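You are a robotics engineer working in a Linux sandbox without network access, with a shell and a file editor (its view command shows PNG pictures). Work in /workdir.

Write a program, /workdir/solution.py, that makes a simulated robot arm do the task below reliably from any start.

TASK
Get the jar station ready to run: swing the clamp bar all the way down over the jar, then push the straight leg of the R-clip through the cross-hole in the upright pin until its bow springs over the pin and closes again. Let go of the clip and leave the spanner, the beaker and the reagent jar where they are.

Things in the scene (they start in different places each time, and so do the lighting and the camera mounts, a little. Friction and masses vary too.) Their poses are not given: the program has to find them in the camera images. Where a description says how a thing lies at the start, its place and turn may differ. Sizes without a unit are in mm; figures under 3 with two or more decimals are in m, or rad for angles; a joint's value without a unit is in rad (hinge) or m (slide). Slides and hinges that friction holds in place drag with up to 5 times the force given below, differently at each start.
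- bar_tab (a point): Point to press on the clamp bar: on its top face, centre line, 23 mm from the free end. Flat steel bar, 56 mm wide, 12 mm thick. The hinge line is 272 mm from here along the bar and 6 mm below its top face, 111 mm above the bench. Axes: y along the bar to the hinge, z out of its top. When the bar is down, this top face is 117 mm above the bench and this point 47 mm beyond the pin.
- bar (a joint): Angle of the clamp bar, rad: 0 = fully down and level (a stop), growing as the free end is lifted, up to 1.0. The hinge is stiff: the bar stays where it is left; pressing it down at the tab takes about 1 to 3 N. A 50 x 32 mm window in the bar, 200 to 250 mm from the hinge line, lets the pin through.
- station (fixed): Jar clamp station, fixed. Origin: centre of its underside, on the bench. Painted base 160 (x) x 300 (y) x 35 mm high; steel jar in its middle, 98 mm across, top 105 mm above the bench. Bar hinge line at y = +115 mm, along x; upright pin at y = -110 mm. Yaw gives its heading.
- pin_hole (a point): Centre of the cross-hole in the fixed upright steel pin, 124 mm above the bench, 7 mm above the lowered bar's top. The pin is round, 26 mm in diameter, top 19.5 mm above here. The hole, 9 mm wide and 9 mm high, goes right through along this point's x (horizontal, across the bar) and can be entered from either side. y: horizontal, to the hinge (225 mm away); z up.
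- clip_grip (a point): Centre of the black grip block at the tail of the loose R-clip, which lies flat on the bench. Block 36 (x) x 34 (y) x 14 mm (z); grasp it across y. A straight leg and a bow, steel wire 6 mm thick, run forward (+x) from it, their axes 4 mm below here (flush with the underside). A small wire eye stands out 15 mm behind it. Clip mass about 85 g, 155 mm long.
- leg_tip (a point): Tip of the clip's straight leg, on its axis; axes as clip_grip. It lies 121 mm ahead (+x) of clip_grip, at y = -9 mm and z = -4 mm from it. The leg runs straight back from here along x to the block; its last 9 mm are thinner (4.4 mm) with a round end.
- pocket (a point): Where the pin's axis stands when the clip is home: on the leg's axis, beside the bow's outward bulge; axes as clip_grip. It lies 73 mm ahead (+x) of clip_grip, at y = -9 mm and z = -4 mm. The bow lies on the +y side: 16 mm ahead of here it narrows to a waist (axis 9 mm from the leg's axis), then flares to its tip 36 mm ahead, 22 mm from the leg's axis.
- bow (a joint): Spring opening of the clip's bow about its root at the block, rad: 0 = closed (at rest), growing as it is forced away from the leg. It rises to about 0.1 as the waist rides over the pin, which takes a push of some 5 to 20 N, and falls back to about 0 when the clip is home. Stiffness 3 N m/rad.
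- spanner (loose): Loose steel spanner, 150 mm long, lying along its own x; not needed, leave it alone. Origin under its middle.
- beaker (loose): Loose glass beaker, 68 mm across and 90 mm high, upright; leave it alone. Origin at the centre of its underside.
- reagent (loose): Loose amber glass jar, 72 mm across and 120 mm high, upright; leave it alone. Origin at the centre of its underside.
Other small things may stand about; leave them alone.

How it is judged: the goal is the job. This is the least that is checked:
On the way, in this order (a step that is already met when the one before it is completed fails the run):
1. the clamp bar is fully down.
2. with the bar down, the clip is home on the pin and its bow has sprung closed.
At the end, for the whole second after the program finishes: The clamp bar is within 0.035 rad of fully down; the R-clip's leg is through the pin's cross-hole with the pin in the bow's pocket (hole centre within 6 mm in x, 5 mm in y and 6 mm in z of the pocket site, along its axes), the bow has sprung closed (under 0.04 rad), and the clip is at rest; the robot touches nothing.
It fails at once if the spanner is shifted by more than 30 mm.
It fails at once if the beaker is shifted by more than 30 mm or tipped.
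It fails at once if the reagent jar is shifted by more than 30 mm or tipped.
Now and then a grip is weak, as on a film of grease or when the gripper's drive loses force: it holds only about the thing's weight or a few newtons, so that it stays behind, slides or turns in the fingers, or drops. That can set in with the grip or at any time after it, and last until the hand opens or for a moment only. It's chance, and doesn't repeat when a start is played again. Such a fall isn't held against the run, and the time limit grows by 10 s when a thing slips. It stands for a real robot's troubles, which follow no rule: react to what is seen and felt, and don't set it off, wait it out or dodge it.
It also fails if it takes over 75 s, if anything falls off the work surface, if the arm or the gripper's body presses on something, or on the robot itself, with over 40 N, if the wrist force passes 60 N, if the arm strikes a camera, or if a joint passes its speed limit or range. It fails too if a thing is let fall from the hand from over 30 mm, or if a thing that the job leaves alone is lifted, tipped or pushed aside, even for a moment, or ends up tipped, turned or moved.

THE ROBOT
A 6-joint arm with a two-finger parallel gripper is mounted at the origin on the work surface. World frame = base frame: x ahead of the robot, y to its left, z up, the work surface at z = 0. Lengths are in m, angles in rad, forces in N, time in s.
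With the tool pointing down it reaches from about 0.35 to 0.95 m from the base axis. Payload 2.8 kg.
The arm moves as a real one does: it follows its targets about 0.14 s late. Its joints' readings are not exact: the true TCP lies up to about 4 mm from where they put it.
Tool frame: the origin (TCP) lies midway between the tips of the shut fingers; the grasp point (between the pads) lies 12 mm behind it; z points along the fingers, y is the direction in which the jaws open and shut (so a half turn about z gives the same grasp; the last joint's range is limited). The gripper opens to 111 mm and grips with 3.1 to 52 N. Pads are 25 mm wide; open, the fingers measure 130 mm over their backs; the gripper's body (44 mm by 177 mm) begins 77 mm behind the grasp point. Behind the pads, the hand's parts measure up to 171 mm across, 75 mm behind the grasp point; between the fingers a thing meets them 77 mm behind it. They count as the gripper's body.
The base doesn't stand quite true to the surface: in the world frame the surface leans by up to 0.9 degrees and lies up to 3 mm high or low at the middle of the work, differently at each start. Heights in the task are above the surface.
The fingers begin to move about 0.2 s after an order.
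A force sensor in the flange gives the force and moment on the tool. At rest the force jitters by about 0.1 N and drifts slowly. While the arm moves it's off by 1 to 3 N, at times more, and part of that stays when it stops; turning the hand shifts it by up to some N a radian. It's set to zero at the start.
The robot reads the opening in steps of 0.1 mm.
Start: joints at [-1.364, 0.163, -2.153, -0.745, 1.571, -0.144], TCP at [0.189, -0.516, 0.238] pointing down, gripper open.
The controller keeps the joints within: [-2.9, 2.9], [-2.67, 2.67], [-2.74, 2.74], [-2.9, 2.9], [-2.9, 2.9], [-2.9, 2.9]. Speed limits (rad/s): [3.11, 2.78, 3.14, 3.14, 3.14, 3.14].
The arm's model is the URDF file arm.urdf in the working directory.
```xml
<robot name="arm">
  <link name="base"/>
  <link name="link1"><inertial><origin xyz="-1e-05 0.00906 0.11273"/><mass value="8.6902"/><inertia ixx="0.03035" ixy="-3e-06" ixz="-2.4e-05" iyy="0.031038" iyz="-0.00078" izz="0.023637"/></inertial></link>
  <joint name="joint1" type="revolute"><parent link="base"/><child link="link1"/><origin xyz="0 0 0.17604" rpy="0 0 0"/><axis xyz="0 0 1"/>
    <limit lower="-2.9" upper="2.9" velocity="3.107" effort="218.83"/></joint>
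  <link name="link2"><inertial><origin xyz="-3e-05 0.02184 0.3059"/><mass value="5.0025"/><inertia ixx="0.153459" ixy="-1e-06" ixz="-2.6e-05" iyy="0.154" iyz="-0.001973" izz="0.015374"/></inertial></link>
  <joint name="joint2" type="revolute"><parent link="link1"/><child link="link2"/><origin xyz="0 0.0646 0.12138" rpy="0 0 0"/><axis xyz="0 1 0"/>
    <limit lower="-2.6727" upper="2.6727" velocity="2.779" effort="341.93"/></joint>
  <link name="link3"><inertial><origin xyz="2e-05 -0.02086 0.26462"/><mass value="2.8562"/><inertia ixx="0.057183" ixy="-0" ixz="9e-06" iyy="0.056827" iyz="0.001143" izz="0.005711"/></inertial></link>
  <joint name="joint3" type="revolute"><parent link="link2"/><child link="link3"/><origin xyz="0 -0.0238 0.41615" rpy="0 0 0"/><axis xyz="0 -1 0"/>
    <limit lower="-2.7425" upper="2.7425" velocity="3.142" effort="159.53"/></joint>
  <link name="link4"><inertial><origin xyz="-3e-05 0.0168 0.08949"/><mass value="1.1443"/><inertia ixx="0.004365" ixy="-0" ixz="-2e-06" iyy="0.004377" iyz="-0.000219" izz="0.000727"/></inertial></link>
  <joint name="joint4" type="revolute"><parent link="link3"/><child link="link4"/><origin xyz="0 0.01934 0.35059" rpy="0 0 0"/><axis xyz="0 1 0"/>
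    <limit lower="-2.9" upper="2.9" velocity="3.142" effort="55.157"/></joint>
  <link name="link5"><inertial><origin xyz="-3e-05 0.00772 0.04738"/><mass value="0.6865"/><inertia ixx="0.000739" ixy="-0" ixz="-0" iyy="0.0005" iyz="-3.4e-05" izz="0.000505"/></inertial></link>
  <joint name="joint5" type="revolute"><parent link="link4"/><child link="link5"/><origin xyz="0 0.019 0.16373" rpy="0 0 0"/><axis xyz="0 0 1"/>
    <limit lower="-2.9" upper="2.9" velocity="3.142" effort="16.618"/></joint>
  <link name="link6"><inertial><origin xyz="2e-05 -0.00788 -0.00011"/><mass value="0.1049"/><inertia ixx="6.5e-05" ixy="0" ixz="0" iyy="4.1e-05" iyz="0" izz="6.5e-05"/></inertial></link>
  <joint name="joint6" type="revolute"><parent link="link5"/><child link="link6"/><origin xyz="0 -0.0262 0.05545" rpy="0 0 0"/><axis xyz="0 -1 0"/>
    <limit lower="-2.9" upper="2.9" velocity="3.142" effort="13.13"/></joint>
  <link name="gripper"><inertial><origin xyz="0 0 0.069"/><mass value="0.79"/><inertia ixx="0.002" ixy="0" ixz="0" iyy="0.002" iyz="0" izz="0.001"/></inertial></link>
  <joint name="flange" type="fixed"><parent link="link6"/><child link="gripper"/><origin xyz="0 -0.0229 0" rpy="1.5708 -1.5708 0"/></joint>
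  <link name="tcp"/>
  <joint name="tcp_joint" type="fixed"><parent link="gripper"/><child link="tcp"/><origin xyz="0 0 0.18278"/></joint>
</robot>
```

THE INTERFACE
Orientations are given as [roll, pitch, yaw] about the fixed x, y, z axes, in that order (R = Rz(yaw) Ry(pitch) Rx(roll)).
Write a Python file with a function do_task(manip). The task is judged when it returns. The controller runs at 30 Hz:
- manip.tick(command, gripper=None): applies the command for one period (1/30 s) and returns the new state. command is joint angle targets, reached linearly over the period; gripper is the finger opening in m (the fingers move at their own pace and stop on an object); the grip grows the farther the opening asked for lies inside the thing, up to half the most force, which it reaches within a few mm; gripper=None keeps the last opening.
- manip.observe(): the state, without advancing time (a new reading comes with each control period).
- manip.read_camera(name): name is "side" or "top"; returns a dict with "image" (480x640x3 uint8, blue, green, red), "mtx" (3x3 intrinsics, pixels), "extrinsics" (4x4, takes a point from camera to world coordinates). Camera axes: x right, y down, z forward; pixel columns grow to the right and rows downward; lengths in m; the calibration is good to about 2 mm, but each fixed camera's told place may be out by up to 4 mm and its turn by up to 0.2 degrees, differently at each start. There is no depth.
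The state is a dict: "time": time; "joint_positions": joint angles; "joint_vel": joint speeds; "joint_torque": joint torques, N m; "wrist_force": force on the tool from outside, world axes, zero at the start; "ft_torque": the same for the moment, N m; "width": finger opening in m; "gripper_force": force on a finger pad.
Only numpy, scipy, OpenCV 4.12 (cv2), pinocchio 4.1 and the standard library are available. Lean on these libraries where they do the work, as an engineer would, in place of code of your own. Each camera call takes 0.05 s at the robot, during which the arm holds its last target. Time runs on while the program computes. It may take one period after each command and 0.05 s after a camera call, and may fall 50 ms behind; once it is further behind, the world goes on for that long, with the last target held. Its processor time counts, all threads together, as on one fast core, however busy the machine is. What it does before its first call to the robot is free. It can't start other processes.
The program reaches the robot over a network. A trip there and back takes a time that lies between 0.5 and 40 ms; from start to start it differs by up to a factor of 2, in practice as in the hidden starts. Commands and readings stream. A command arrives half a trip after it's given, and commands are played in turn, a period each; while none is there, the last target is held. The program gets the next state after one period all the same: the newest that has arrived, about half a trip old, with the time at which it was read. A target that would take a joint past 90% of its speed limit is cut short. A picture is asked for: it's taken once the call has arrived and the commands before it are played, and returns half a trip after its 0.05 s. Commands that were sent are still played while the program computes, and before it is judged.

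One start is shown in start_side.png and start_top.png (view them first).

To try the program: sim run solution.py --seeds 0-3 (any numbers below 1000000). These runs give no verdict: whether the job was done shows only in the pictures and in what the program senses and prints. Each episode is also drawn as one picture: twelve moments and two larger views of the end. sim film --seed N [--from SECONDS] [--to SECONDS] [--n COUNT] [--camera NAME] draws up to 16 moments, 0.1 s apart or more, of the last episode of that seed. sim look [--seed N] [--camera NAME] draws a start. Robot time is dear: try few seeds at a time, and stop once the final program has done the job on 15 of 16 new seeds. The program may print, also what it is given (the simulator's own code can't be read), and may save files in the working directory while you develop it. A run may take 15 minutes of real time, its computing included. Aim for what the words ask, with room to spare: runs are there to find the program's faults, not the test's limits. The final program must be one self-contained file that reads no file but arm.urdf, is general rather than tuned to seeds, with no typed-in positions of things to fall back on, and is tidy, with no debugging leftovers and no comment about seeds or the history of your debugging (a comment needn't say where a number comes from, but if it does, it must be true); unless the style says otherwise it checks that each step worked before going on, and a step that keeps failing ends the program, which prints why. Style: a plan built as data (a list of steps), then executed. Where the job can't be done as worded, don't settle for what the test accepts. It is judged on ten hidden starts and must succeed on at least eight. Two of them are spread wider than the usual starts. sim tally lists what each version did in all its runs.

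View /workdir/start_side.png

View /workdir/start_top.png

```bash
cd /workdir; ls -la; sim --help; cat arm.urdf | head -50; nproc; python3 -V
```

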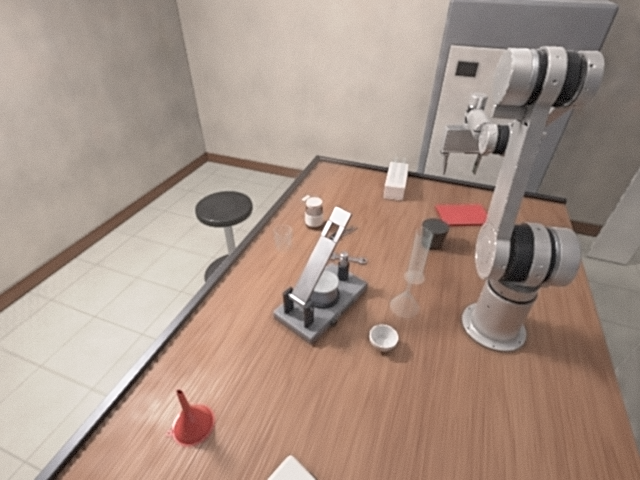

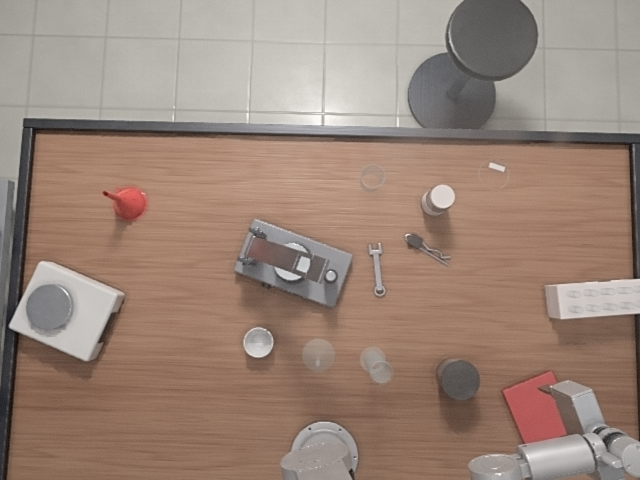

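```text
total 824
drwxr-xr-x  3 agent agent   4096 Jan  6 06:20 .
drwxr-xr-x 23 root  root    4096 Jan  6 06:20 ..
-rw-r--r--  1 agent agent   3052 Jan  1  1970 arm.urdf
drwxr-xr-x  2 agent agent   4096 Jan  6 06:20 pics
-rw-r--r--  1 agent agent 438933 Jan  1  1970 start_side.png
-rw-r--r--  1 agent agent 381220 Jan  1  1970 start_top.png
usage: sim [-h] {run,look,film,tally} ...

positional arguments:
  {run,look,film,tally}

options:
  -h, --help            show this help message and exit
<robot name="arm">
  <link name="base"/>
  <link name="link1"><inertial><origin xyz="-1e-05 0.00906 0.11273"/><mass value="8.6902"/><inertia ixx="0.03035" ixy="-3e-06" ixz="-2.4e-05" iyy="0.031038" iyz="-0.00078" izz="0.023637"/></inertial></link>
  <joint name="joint1" type="revolute"><parent link="base"/><child link="link1"/><origin xyz="0 0 0.17604" rpy="0 0 0"/><axis xyz="0 0 1"/>
    <limit lower="-2.9" upper="2.9" velocity="3.107" effort="218.83"/></joint>
  <link name="link2"><inertial><origin xyz="-3e-05 0.02184 0.3059"/><mass value="5.0025"/><inertia ixx="0.153459" ixy="-1e-06" ixz="-2.6e-05" iyy="0.154" iyz="-0.001973" izz="0.015374"/></inertial></link>
  <joint name="joint2" type="revolute"><parent link="link1"/><child link="link2"/><origin xyz="0 0.0646 0.12138" rpy="0 0 0"/><axis xyz="0 1 0"/>
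    <limit lower="-2.6727" upper="2.6727" velocity="2.779" effort="341.93"/></joint>
  <link name="link3"><inertial><origin xyz="2e-05 -0.02086 0.26462"/><mass value="2.8562"/><inertia ixx="0.057183" ixy="-0" ixz="9e-06" iyy="0.056827" iyz="0.001143" izz="0.005711"/></inertial></link>
  <joint name="joint3" type="revolute"><parent link="link2"/><child link="link3"/><origin xyz="0 -0.0238 0.41615" rpy="0 0 0"/><axis xyz="0 -1 0"/>
    <limit lower="-2.7425" upper="2.7425" velocity="3.142" effort="159.53"/></joint>
  <link name="link4"><inertial><origin xyz="-3e-05 0.0168 0.08949"/><mass value="1.1443"/><inertia ixx="0.004365" ixy="-0" ixz="-2e-06" iyy="0.004377" iyz="-0.000219" izz="0.000727"/></inertial></link>
  <joint name="joint4" type="revolute"><parent link="link3"/><child link="link4"/><origin xyz="0 0.01934 0.35059" rpy="0 0 0"/><axis xyz="0 1 0"/>
    <limit lower="-2.9" upper="2.9" velocity="3.142" effort="55.157"/></joint>
  <link name="link5"><inertial><origin xyz="-3e-05 0.00772 0.04738"/><mass value="0.6865"/><inertia ixx="0.000739" ixy="-0" ixz="-0" iyy="0.0005" iyz="-3.4e-05" izz="0.000505"/></inertial></link>
  <joint name="joint5" type="revolute"><parent link="link4"/><child link="link5"/><origin xyz="0 0.019 0.16373" rpy="0 0 0"/><axis xyz="0 0 1"/>
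    <limit lower="-2.9" upper="2.9" velocity="3.142" effort="16.618"/></joint>
  <link name="link6"><inertial><origin xyz="2e-05 -0.00788 -0.00011"/><mass value="0.1049"/><inertia ixx="6.5e-05" ixy="0" ixz="0" iyy="4.1e-05" iyz="0" izz="6.5e-05"/></inertial></link>
  <joint name="joint6" type="revolute"><parent link="link5"/><child link="link6"/><origin xyz="0 -0.0262 0.05545" rpy="0 0 0"/><axis xyz="0 -1 0"/>
    <limit lower="-2.9" upper="2.9" velocity="3.142" effort="13.13"/></joint>
  <link name="gripper"><inertial><origin xyz="0 0 0.069"/><mass value="0.79"/><inertia ixx="0.002" ixy="0" ixz="0" iyy="0.002" iyz="0" izz="0.001"/></inertial></link>
  <joint name="flange" type="fixed"><parent link="link6"/><child link="gripper"/><origin xyz="0 -0.0229 0" rpy="1.5708 -1.5708 0"/></joint>
  <link name="tcp"/>
  <joint name="tcp_joint" type="fixed"><parent link="gripper"/><child link="tcp"/><origin xyz="0 0 0.18278"/></joint>
</robot>4
Python 3.13.15
```

```bash
cd /workdir; for c in run look film tally; do sim $c --help; done; ls pics; sim tally; time sim look --seed 1; ls pics
```

```text
usage: sim run [-h] [--seeds SEEDS] [--film] program

positional arguments:
  program

options:
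  -h, --help     show this help message and exit
  --seeds SEEDS
  --film
usage: sim look [-h] [--seed SEED] [--camera CAMERA]

options:
  -h, --help       show this help message and exit
  --seed SEED
  --camera CAMERA
usage: sim film [-h] [--seed SEED] [--from START] [--to STOP] [--n N]
                [--camera CAMERA]

options:
  -h, --help       show this help message and exit
  --seed SEED
  --from START
  --to STOP
  --n N
  --camera CAMERA
usage: sim tally [-h] [program]

positional arguments:
  program

options:
  -h, --help  show this help message and exit
no runs yet
picture: /workdir/pics/look_1.png
look_1.png

real	0m20.973s
user	0m0.041s
sys	0m0.171s
```

View /workdir/pics/look_1.png

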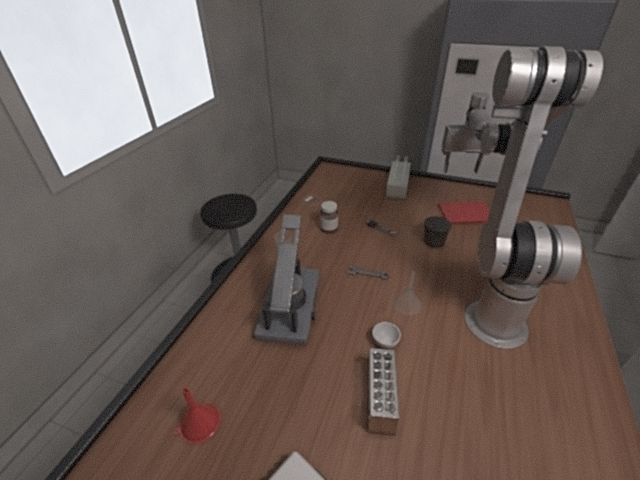

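```bash
cd /workdir; mkdir -p data; cat > grab.py <<'E'
import numpy as np, time, pickle, os
def do_task(manip):
    d={}
    for n in ('top','side'):
        d[n]=[manip.read_camera(n) for _ in range(4)]
    d['s']=manip.observe()
    k=len(os.listdir('/workdir/data'))
    key=int(abs(d['top'][0]['extrinsics'][0,3])*1e7)
    pickle.dump(d,open(f'/workdir/data/g_{key}.pkl','wb'))
    print(key, d['s'])
    for n in ('top','side'): print(d[n][0]['mtx'],d[n][0]['extrinsics'])
E
time sim run grab.py --seeds 0-3; ls data pics
```

```text
seed 0: ran (1.86 s)
  peaks (forces smoothed over 0.04 s; joint_speed as a share of its limit): {'wrist_N': 0.02, 'joint_speed': 0.0}
  printed:
    4562927 {'time': 0.55, 'joint_positions': array([-1.36439684,  0.16308277, -2.15383381, -0.74449152,  1.57079982,
           -0.14440147]), 'joint_vel': array([ 0.00012217,  0.0002697 ,  0.00079979, -0.00045537, -0.00154767,
           -0.00147112]), 'joint_torque': array([-6.13257647e-02, -3.37851882e+01,  1.66706691e+01, -4.37254451e+00,
            2.27331391e-02, -2.65192306e-02]), 'wrist_force': array([-0.06815174, -0.21140897, -0.05268887]), 'ft_torque': array([-0.001394  , -0.00021846,  0.00948904]), 'gripper_force': 0.0, 'width': 0.110982}
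    [[465.42208646   0.         324.2209463 ]
     [  0.         465.42208646 241.61418026]
     [  0.           0.           1.        ]] [[-0.00591715 -0.99342893  0.11429761  0.45629277]
     [-0.99996341  0.00658448  0.0054618  -0.01189006]
     [-0.0061785  -0.11426111 -0.99343154  1.33007195]
     [ 0.          0.          0.          1.        ]]
    [[362.37410158   0.         317.4974417 ]
     [  0.         362.37410158 236.54751782]
     [  0.           0.           1.        ]] [[-0.92434033 -0.24290445  0.29426584  0.24621076]
     [-0.38138953  0.5644971  -0.7320417   0.8472638 ]
     [ 0.01170398 -0.78888558 -0.61442865  0.9104494 ]
     [ 0.          0.          0.          1.        ]]
seed 1: ran (1.88 s)
  peaks (forces smoothed over 0.04 s; joint_speed as a share of its limit): {'wrist_N': 0.02, 'joint_speed': 0.0}
  printed:
    4577013 {'time': 0.575, 'joint_positions': array([-1.36440506,  0.16308483, -2.15382825, -0.74449029,  1.57079538,
           -0.14439974]), 'joint_vel': array([-1.12087341e-04, -1.18464815e-03,  4.41383310e-04,  6.18746262e-06,
            5.39064720e-04, -1.20759876e-03]), 'joint_torque': array([ 2.82473331e-01, -3.40336945e+01,  1.65937868e+01, -4.38590263e+00,
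            2.11865566e-02, -6.77272140e-02]), 'wrist_force': array([ 0.0405008 , -0.04921899,  0.19197866]), 'ft_torque': array([0.0156348 , 0.0082288 , 0.01231459]), 'gripper_force': 0.0, 'width': 0.110982}
    [[465.42208646   0.         324.2209463 ]
     [  0.         465.42208646 241.61418026]
     [  0.           0.           1.        ]] [[-2.01344627e-02 -9.93585068e-01  1.11280353e-01  4.57701350e-01]
     [-9.99796957e-01  2.00989460e-02 -1.44106230e-03  1.01435657e-02]
     [-8.04799830e-04 -1.11286774e-01 -9.93788009e-01  1.35161869e+00]
     [ 0.00000000e+00  0.00000000e+00  0.00000000e+00  1.00000000e+00]]
    [[362.37410158   0.         317.4974417 ]
     [  0.         362.37410158 236.54751782]
     [  0.           0.           1.        ]] [[-0.93501149 -0.21486526  0.28211067  0.25687232]
     [-0.35456857  0.57965483 -0.73367663  0.87012544]
     [-0.00588519 -0.78602366 -0.6181684   0.91806349]
     [ 0.          0.          0.          1.        ]]
seed 2: ran (1.84 s)
  peaks (forces smoothed over 0.04 s; joint_speed as a share of its limit): {'wrist_N': 0.02, 'joint_speed': 0.0}
  printed:
    4470212 {'time': 0.5333, 'joint_positions': array([-1.36439566,  0.16307768, -2.15383183, -0.74449194,  1.57079922,
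           -0.14440014]), 'joint_vel': array([ 0.00094423, -0.00178612,  0.00115127,  0.00186475,  0.00113946,
            0.00197507]), 'joint_torque': array([ -0.22057541, -22.61473749,  16.66211262,  -4.39318234,
            -0.02506668,   0.02875387]), 'wrist_force': array([ 0.13583915, -0.04469104,  0.08337797]), 'ft_torque': array([-0.00016286,  0.00288251, -0.0065222 ]), 'gripper_force': 0.0, 'width': 0.110982}
    [[465.42208646   0.         324.2209463 ]
     [  0.         465.42208646 241.61418026]
     [  0.           0.           1.        ]] [[ 0.01480338 -0.99255227  0.12091672  0.44702129]
     [-0.99975111 -0.01671131 -0.01478001  0.01286555]
     [ 0.01669061 -0.12066783 -0.99255262  1.35238792]
     [ 0.          0.          0.          1.        ]]
    [[362.37410158   0.         317.4974417 ]
     [  0.         362.37410158 236.54751782]
     [  0.           0.           1.        ]] [[-0.92436472 -0.23559808  0.30007235  0.23873162]
     [-0.38150079  0.57628099 -0.72274295  0.86229081]
     [-0.00264914 -0.78255592 -0.62257466  0.94367958]
     [ 0.          0.          0.          1.        ]]
seed 3: ran (1.92 s)
  peaks (forces smoothed over 0.04 s; joint_speed as a share of its limit): {'wrist_N': 0.02, 'joint_speed': 0.0}
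  printed:
    4437179 {'time': 0.6167, 'joint_positions': array([-1.36439284,  0.16308311, -2.15382835, -0.7444932 ,  1.57080132,
           -0.1443942 ]), 'joint_vel': array([-0.00013039,  0.00075952, -0.0013415 , -0.00197576, -0.00034092,
           -0.001022  ]), 'joint_torque': array([-4.10069606e-01, -3.40007117e+01,  1.65791511e+01, -4.33770205e+00,
            3.31754205e-02,  8.02846095e-03]), 'wrist_force': array([-0.03475118, -0.07839563,  0.14575615]), 'ft_torque': array([ 0.0056781 , -0.0093839 ,  0.00465618]), 'gripper_force': 0.0, 'width': 0.110982}
    [[465.42208646   0.         324.2209463 ]
     [  0.         465.42208646 241.61418026]
     [  0.           0.           1.        ]] [[ 0.02343421 -0.99432723  0.10375065  0.44371794]
     [-0.99963932 -0.02194398  0.01548187  0.00418164]
     [-0.01311735 -0.10407603 -0.99448284  1.35029315]
     [ 0.          0.          0.          1.        ]]
    [[362.37410158   0.         317.4974417 ]
     [  0.         362.37410158 236.54751782]
     [  0.           0.           1.        ]] [[-0.92824382 -0.2131468   0.30484727  0.21218924]
     [-0.37191841  0.54577698 -0.75086895  0.87289352]
     [-0.00633331 -0.81036777 -0.58588733  0.89641275]
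     [ 0.          0.          0.          1.        ]]
4 run
data:
g_4437179.pkl
g_4470212.pkl
g_4562927.pkl
g_4577013.pkl

pics:
look_1.png

real	0m44.965s
user	0m0.049s
sys	0m0.134s
```

```bash
cd /workdir; cd data; mv g_4562927.pkl s0.pkl; mv g_4577013.pkl s1.pkl; mv g_4470212.pkl s2.pkl; mv g_4437179.pkl s3.pkl; cd ..; sim run grab.py --seeds 4-15 > out.txt; grep -A3 '^seed' out.txt | grep -E "^seed|time" | cut -c1-30 | paste - - | awk '{print $2, $6}' | tr -d : | while read s k; do mv data/g_$k.pkl data/s$s.pkl; done; ls data run* pics
cat > mont.py <<'E'
import pickle,cv2,numpy as np
for n in ('top','side'):
  for g in range(2):
    ims=[]
    for s in range(g*8,g*8+8):
        d=pickle.load(open(f'data/s{s}.pkl','rb'))
        im=np.mean([c['image'] for c in d[n]],0).astype(np.uint8)
        im=im[110:400,170:570] if n=='top' else im[130:420,160:560]
        im=cv2.resize(im,None,fx=1.25,fy=1.25,interpolation=cv2.INTER_CUBIC)
        cv2.putText(im,str(s),(5,20),0,.7,(0,255,0),2)
        ims.append(im)
    cv2.imwrite(f'pics/m_{n}{g}.png',np.vstack([np.hstack(ims[:4]),np.hstack(ims[4:])]))
E
python3 mont.py
```

```text
data:
g_4788928.pkl
s0.pkl
s1.pkl
s10.pkl
s11.pkl
s12.pkl
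s13.pkl
s14.pkl
s15.pkl
s2.pkl
s3.pkl
s4.pkl
s5.pkl
s6.pkl
s7.pkl
s9.pkl

pics:
look_1.png
mv: cannot stat 'data/g_0.11.pkl': No such file or directory
ls: cannot access 'run*': No such file or directory
Traceback (most recent call last):
  File "/workdir/mont.py", line 6, in <module>
    d=pickle.load(open(f'data/s{s}.pkl','rb'))
                  ~~~~^^^^^^^^^^^^^^^^^^^^^^^
FileNotFoundError: [Errno 2] No such file or directory: 'data/s8.pkl'
```

```bash
cd /workdir; grep -A5 "seed 8" out.txt; mv data/g_4788928.pkl data/s8.pkl; python3 mont.py
```

View /workdir/pics/m_top0.png

View /workdir/pics/m_top1.png

View /workdir/pics/m_side0.png

View /workdir/pics/m_side1.png

```text
seed 8: ran (2.06 s, 0.11 s of it while the program computed)
  peaks (forces smoothed over 0.04 s; joint_speed as a share of its limit): {'wrist_N': 0.02, 'joint_speed': 0.0}
  printed:
    4788928 {'time': 0.7417, 'joint_positions': array([-1.36440289,  0.16308247, -2.15383226, -0.74449277,  1.57079906,
           -0.14440085]), 'joint_vel': array([ 0.00063892,  0.0017727 , -0.00151204, -0.00096116, -0.00167713,
           -0.00017076]), 'joint_torque': array([  0.13951486, -34.0827044 ,  16.59201148,  -4.34410125,
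```

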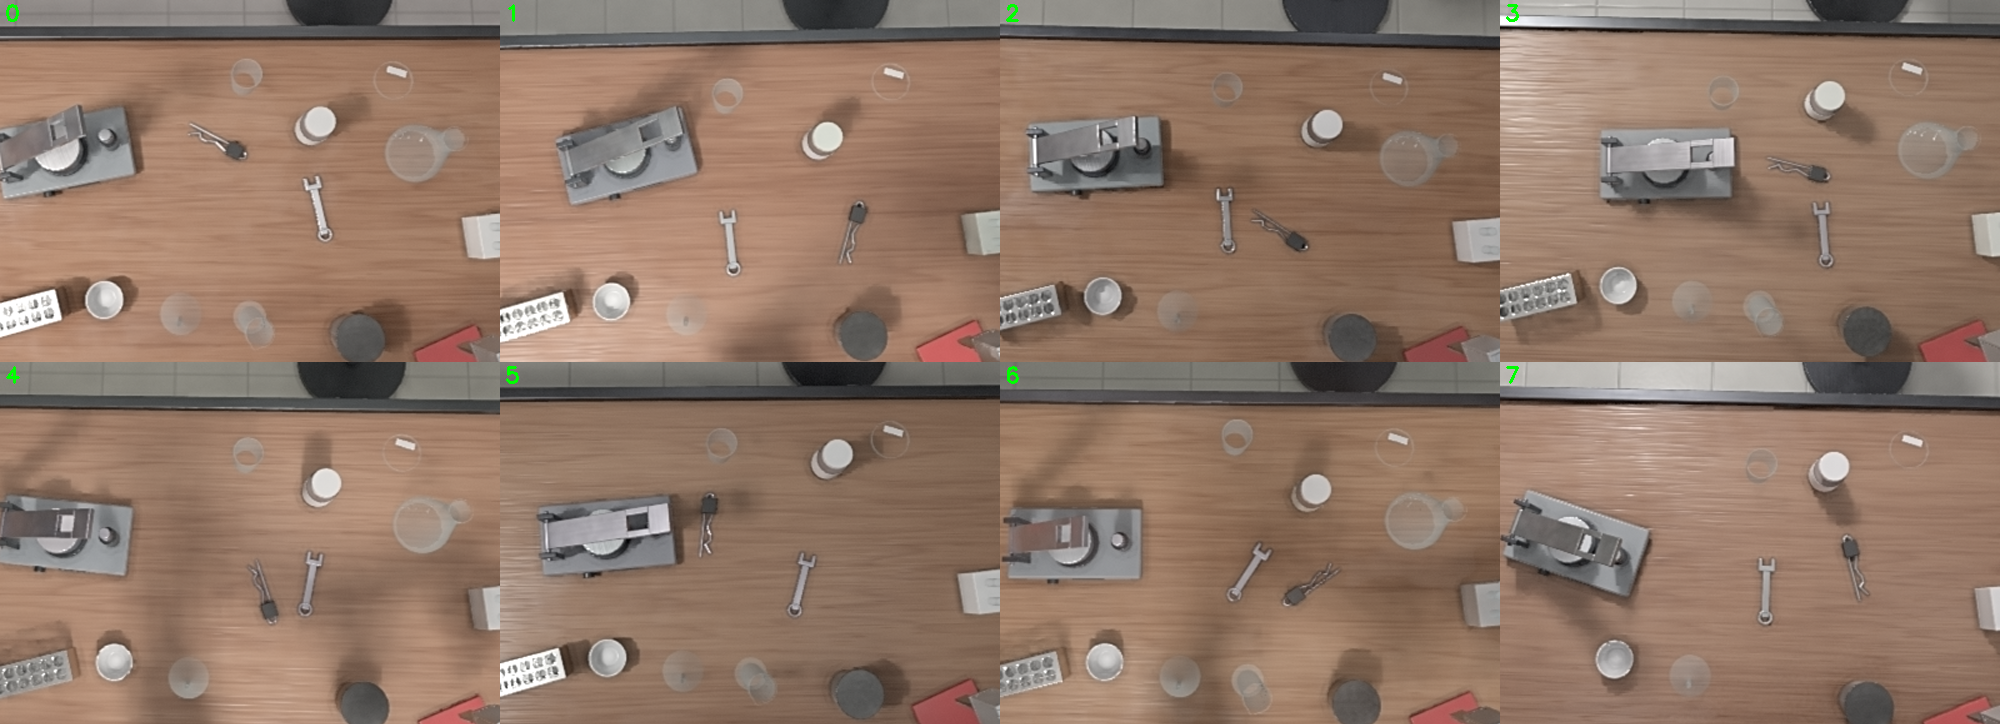

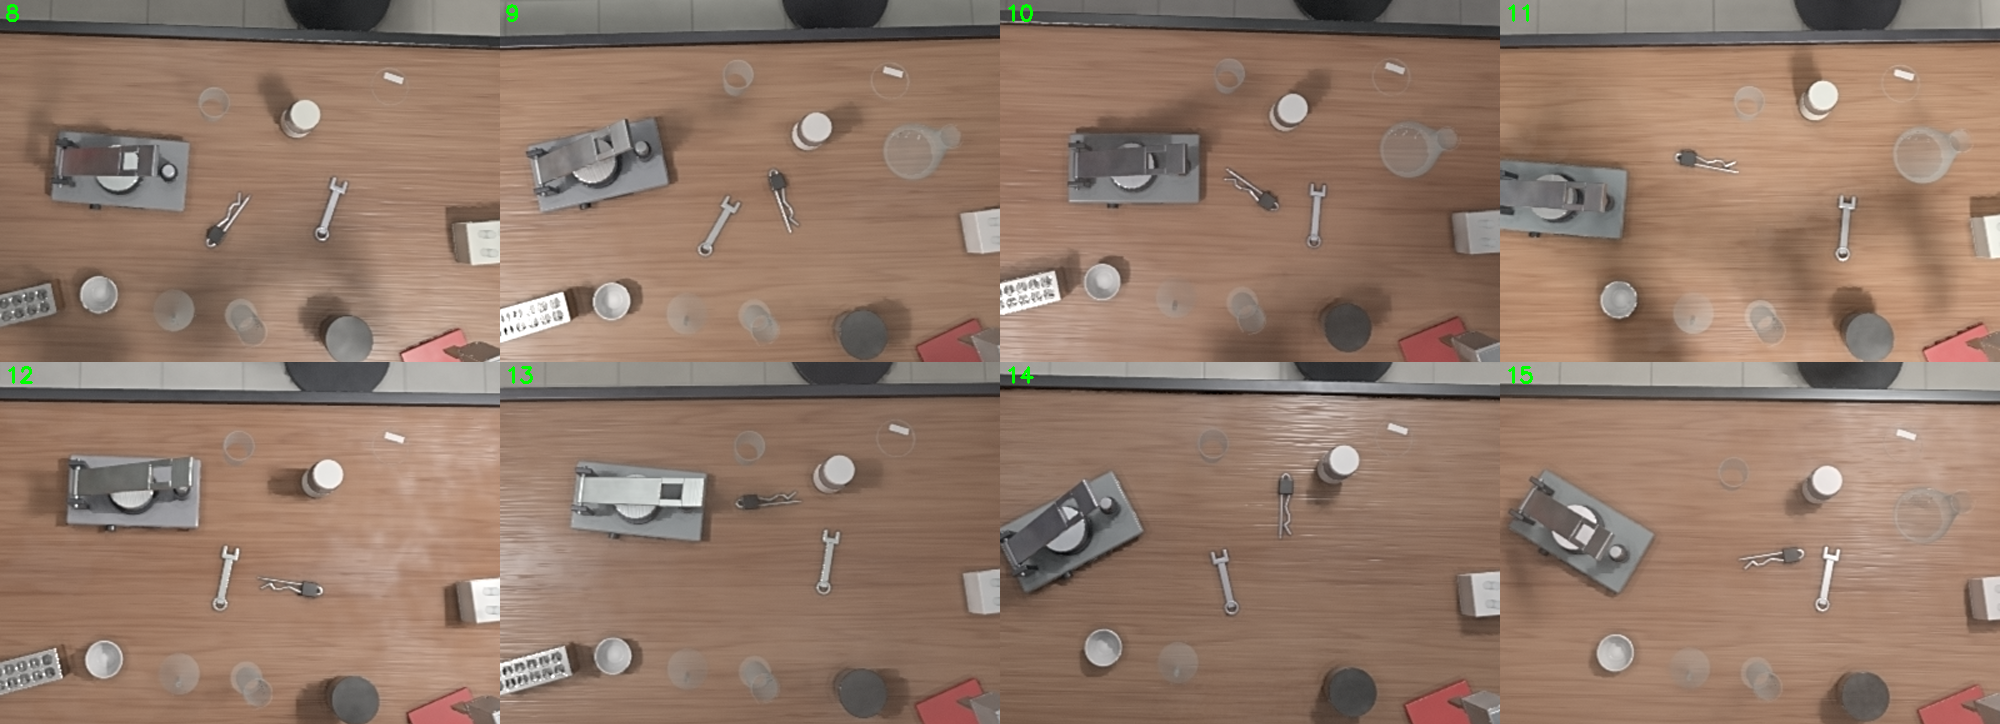

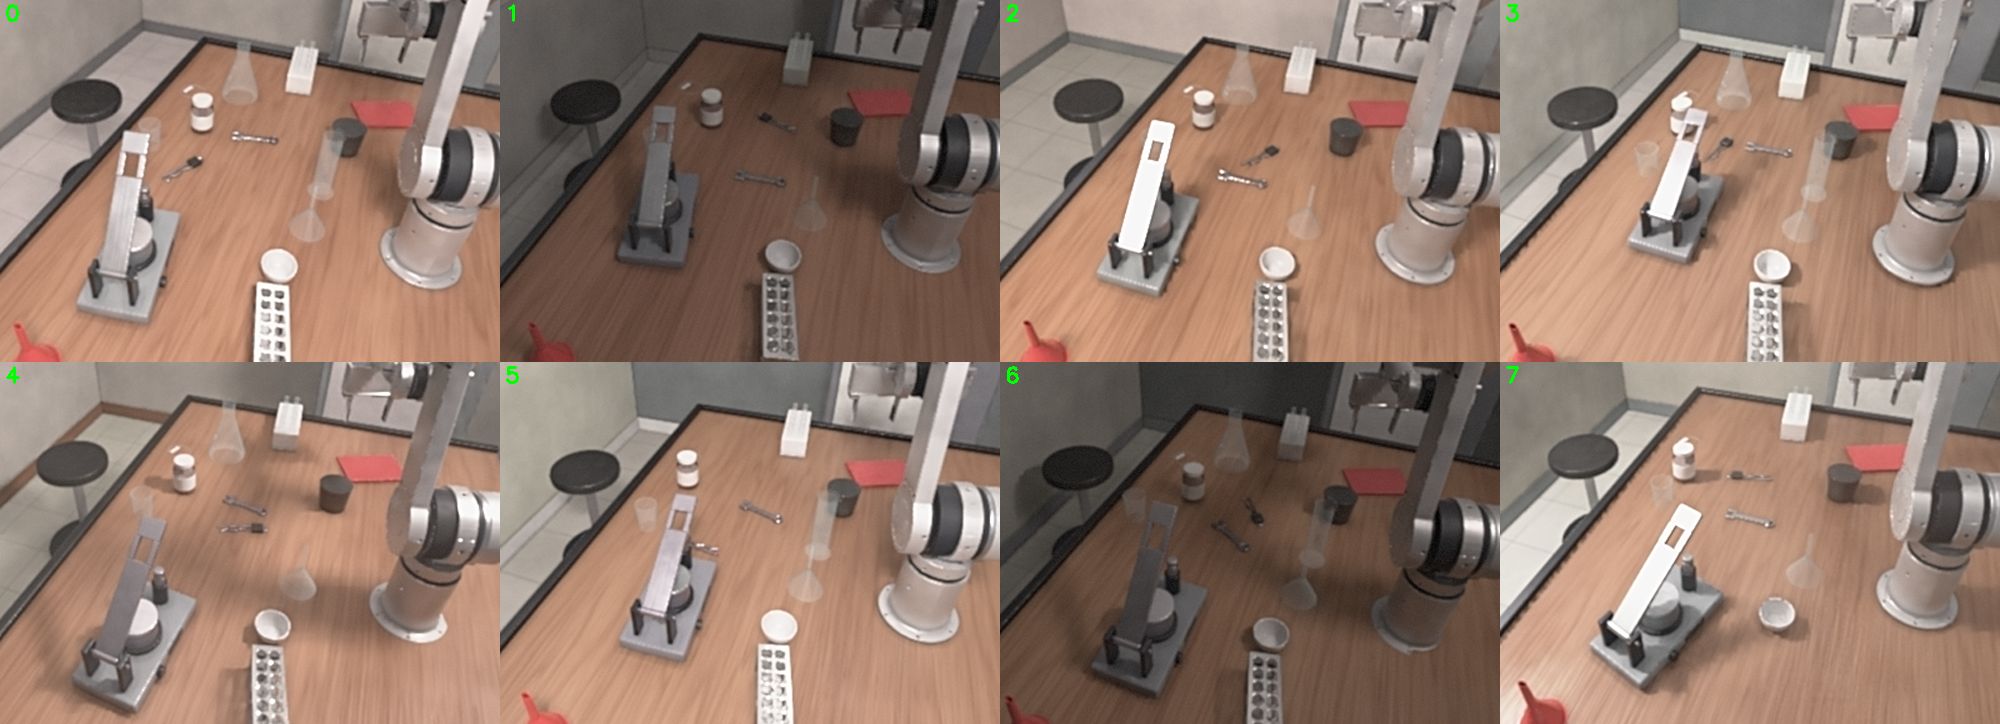

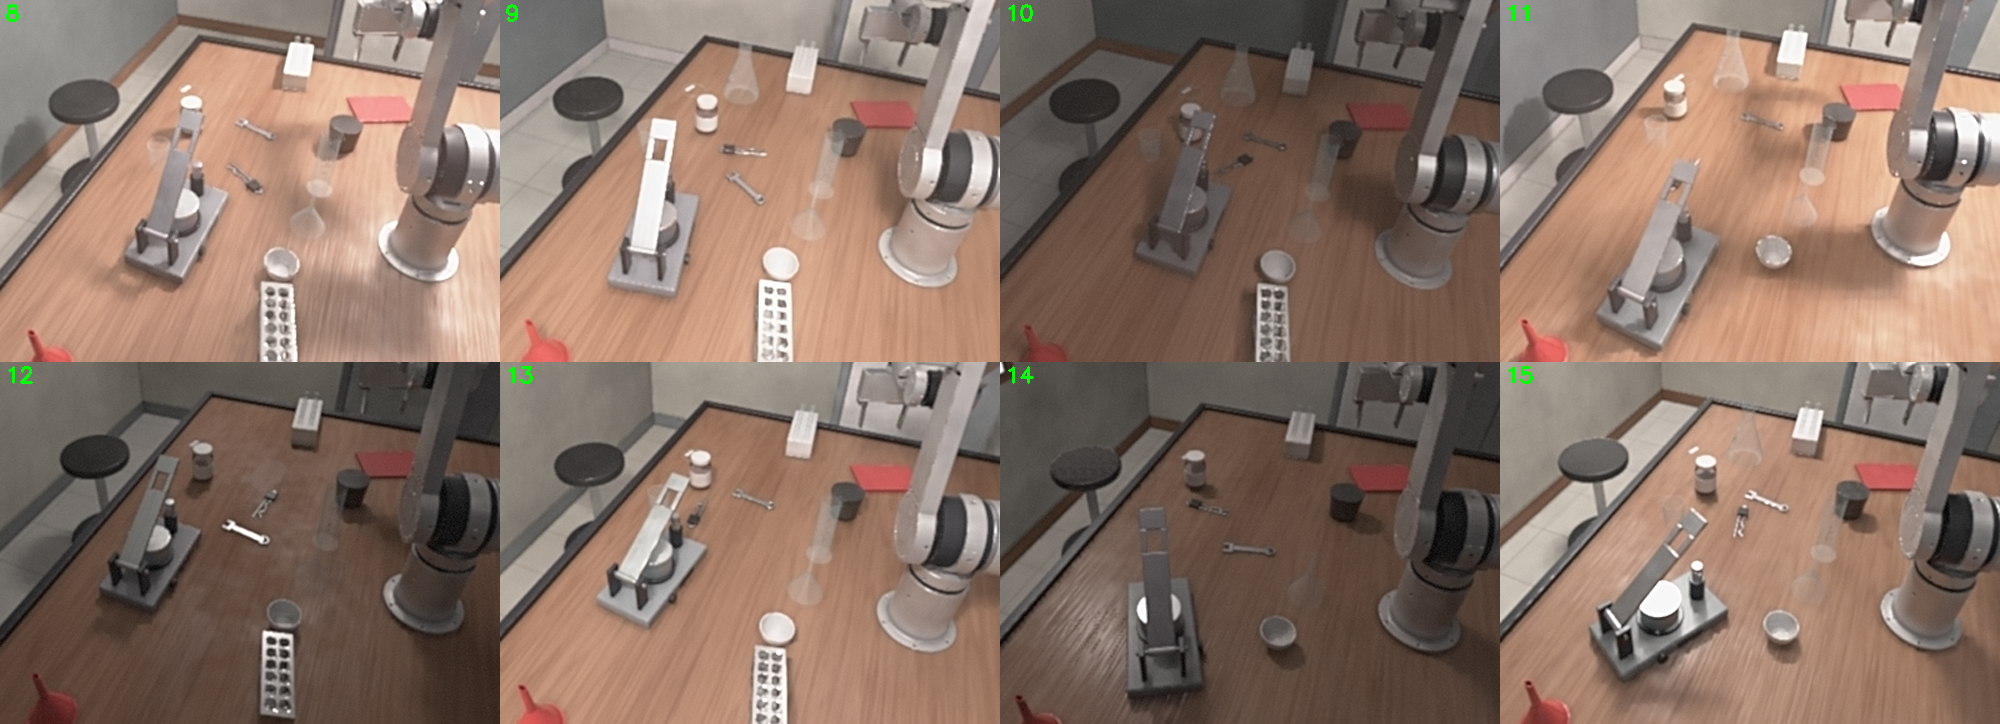

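```bash
cd /workdir; cat > zoom.py <<'E'
import pickle,cv2,numpy as np
def L(s,n): 
    d=pickle.load(open(f'data/s{s}.pkl','rb')); return np.mean([c['image'] for c in d[n]],0).astype(np.uint8)
def Z(im,x,y,w,h,f): return cv2.resize(im[y:y+h,x:x+w],None,fx=f,fy=f,interpolation=cv2.INTER_CUBIC)
a=Z(L(15,'top'),165,180,140,130,6); b=Z(L(15,'side'),215,240,140,130,6)
c=np.hstack([Z(L(15,'top'),350,230,70,70,6),Z(L(0,'top'),310,190,70,70,6),Z(L(9,'top'),360,235,70,70,6),Z(L(14,'top'),365,190,70,70,6)])
cv2.imwrite('pics/z.png',np.vstack([np.hstack([a,b]),c]))
d=pickle.load(open('data/s15.pkl','rb'))
for n in ('top','side'):
  x=np.array([c['image'] for c in d[n]],float); print(x.std(0,ddof=1).mean(), x.mean((1,2,3)))
E
python3 zoom.py
```

View /workdir/pics/z.png

```text
1.4803766255192008 [134.16661133 134.16814453 134.16729601 134.16812717]
2.5728313068057083 [136.48019423 136.48142144 136.48476997 136.4822385 ]
```

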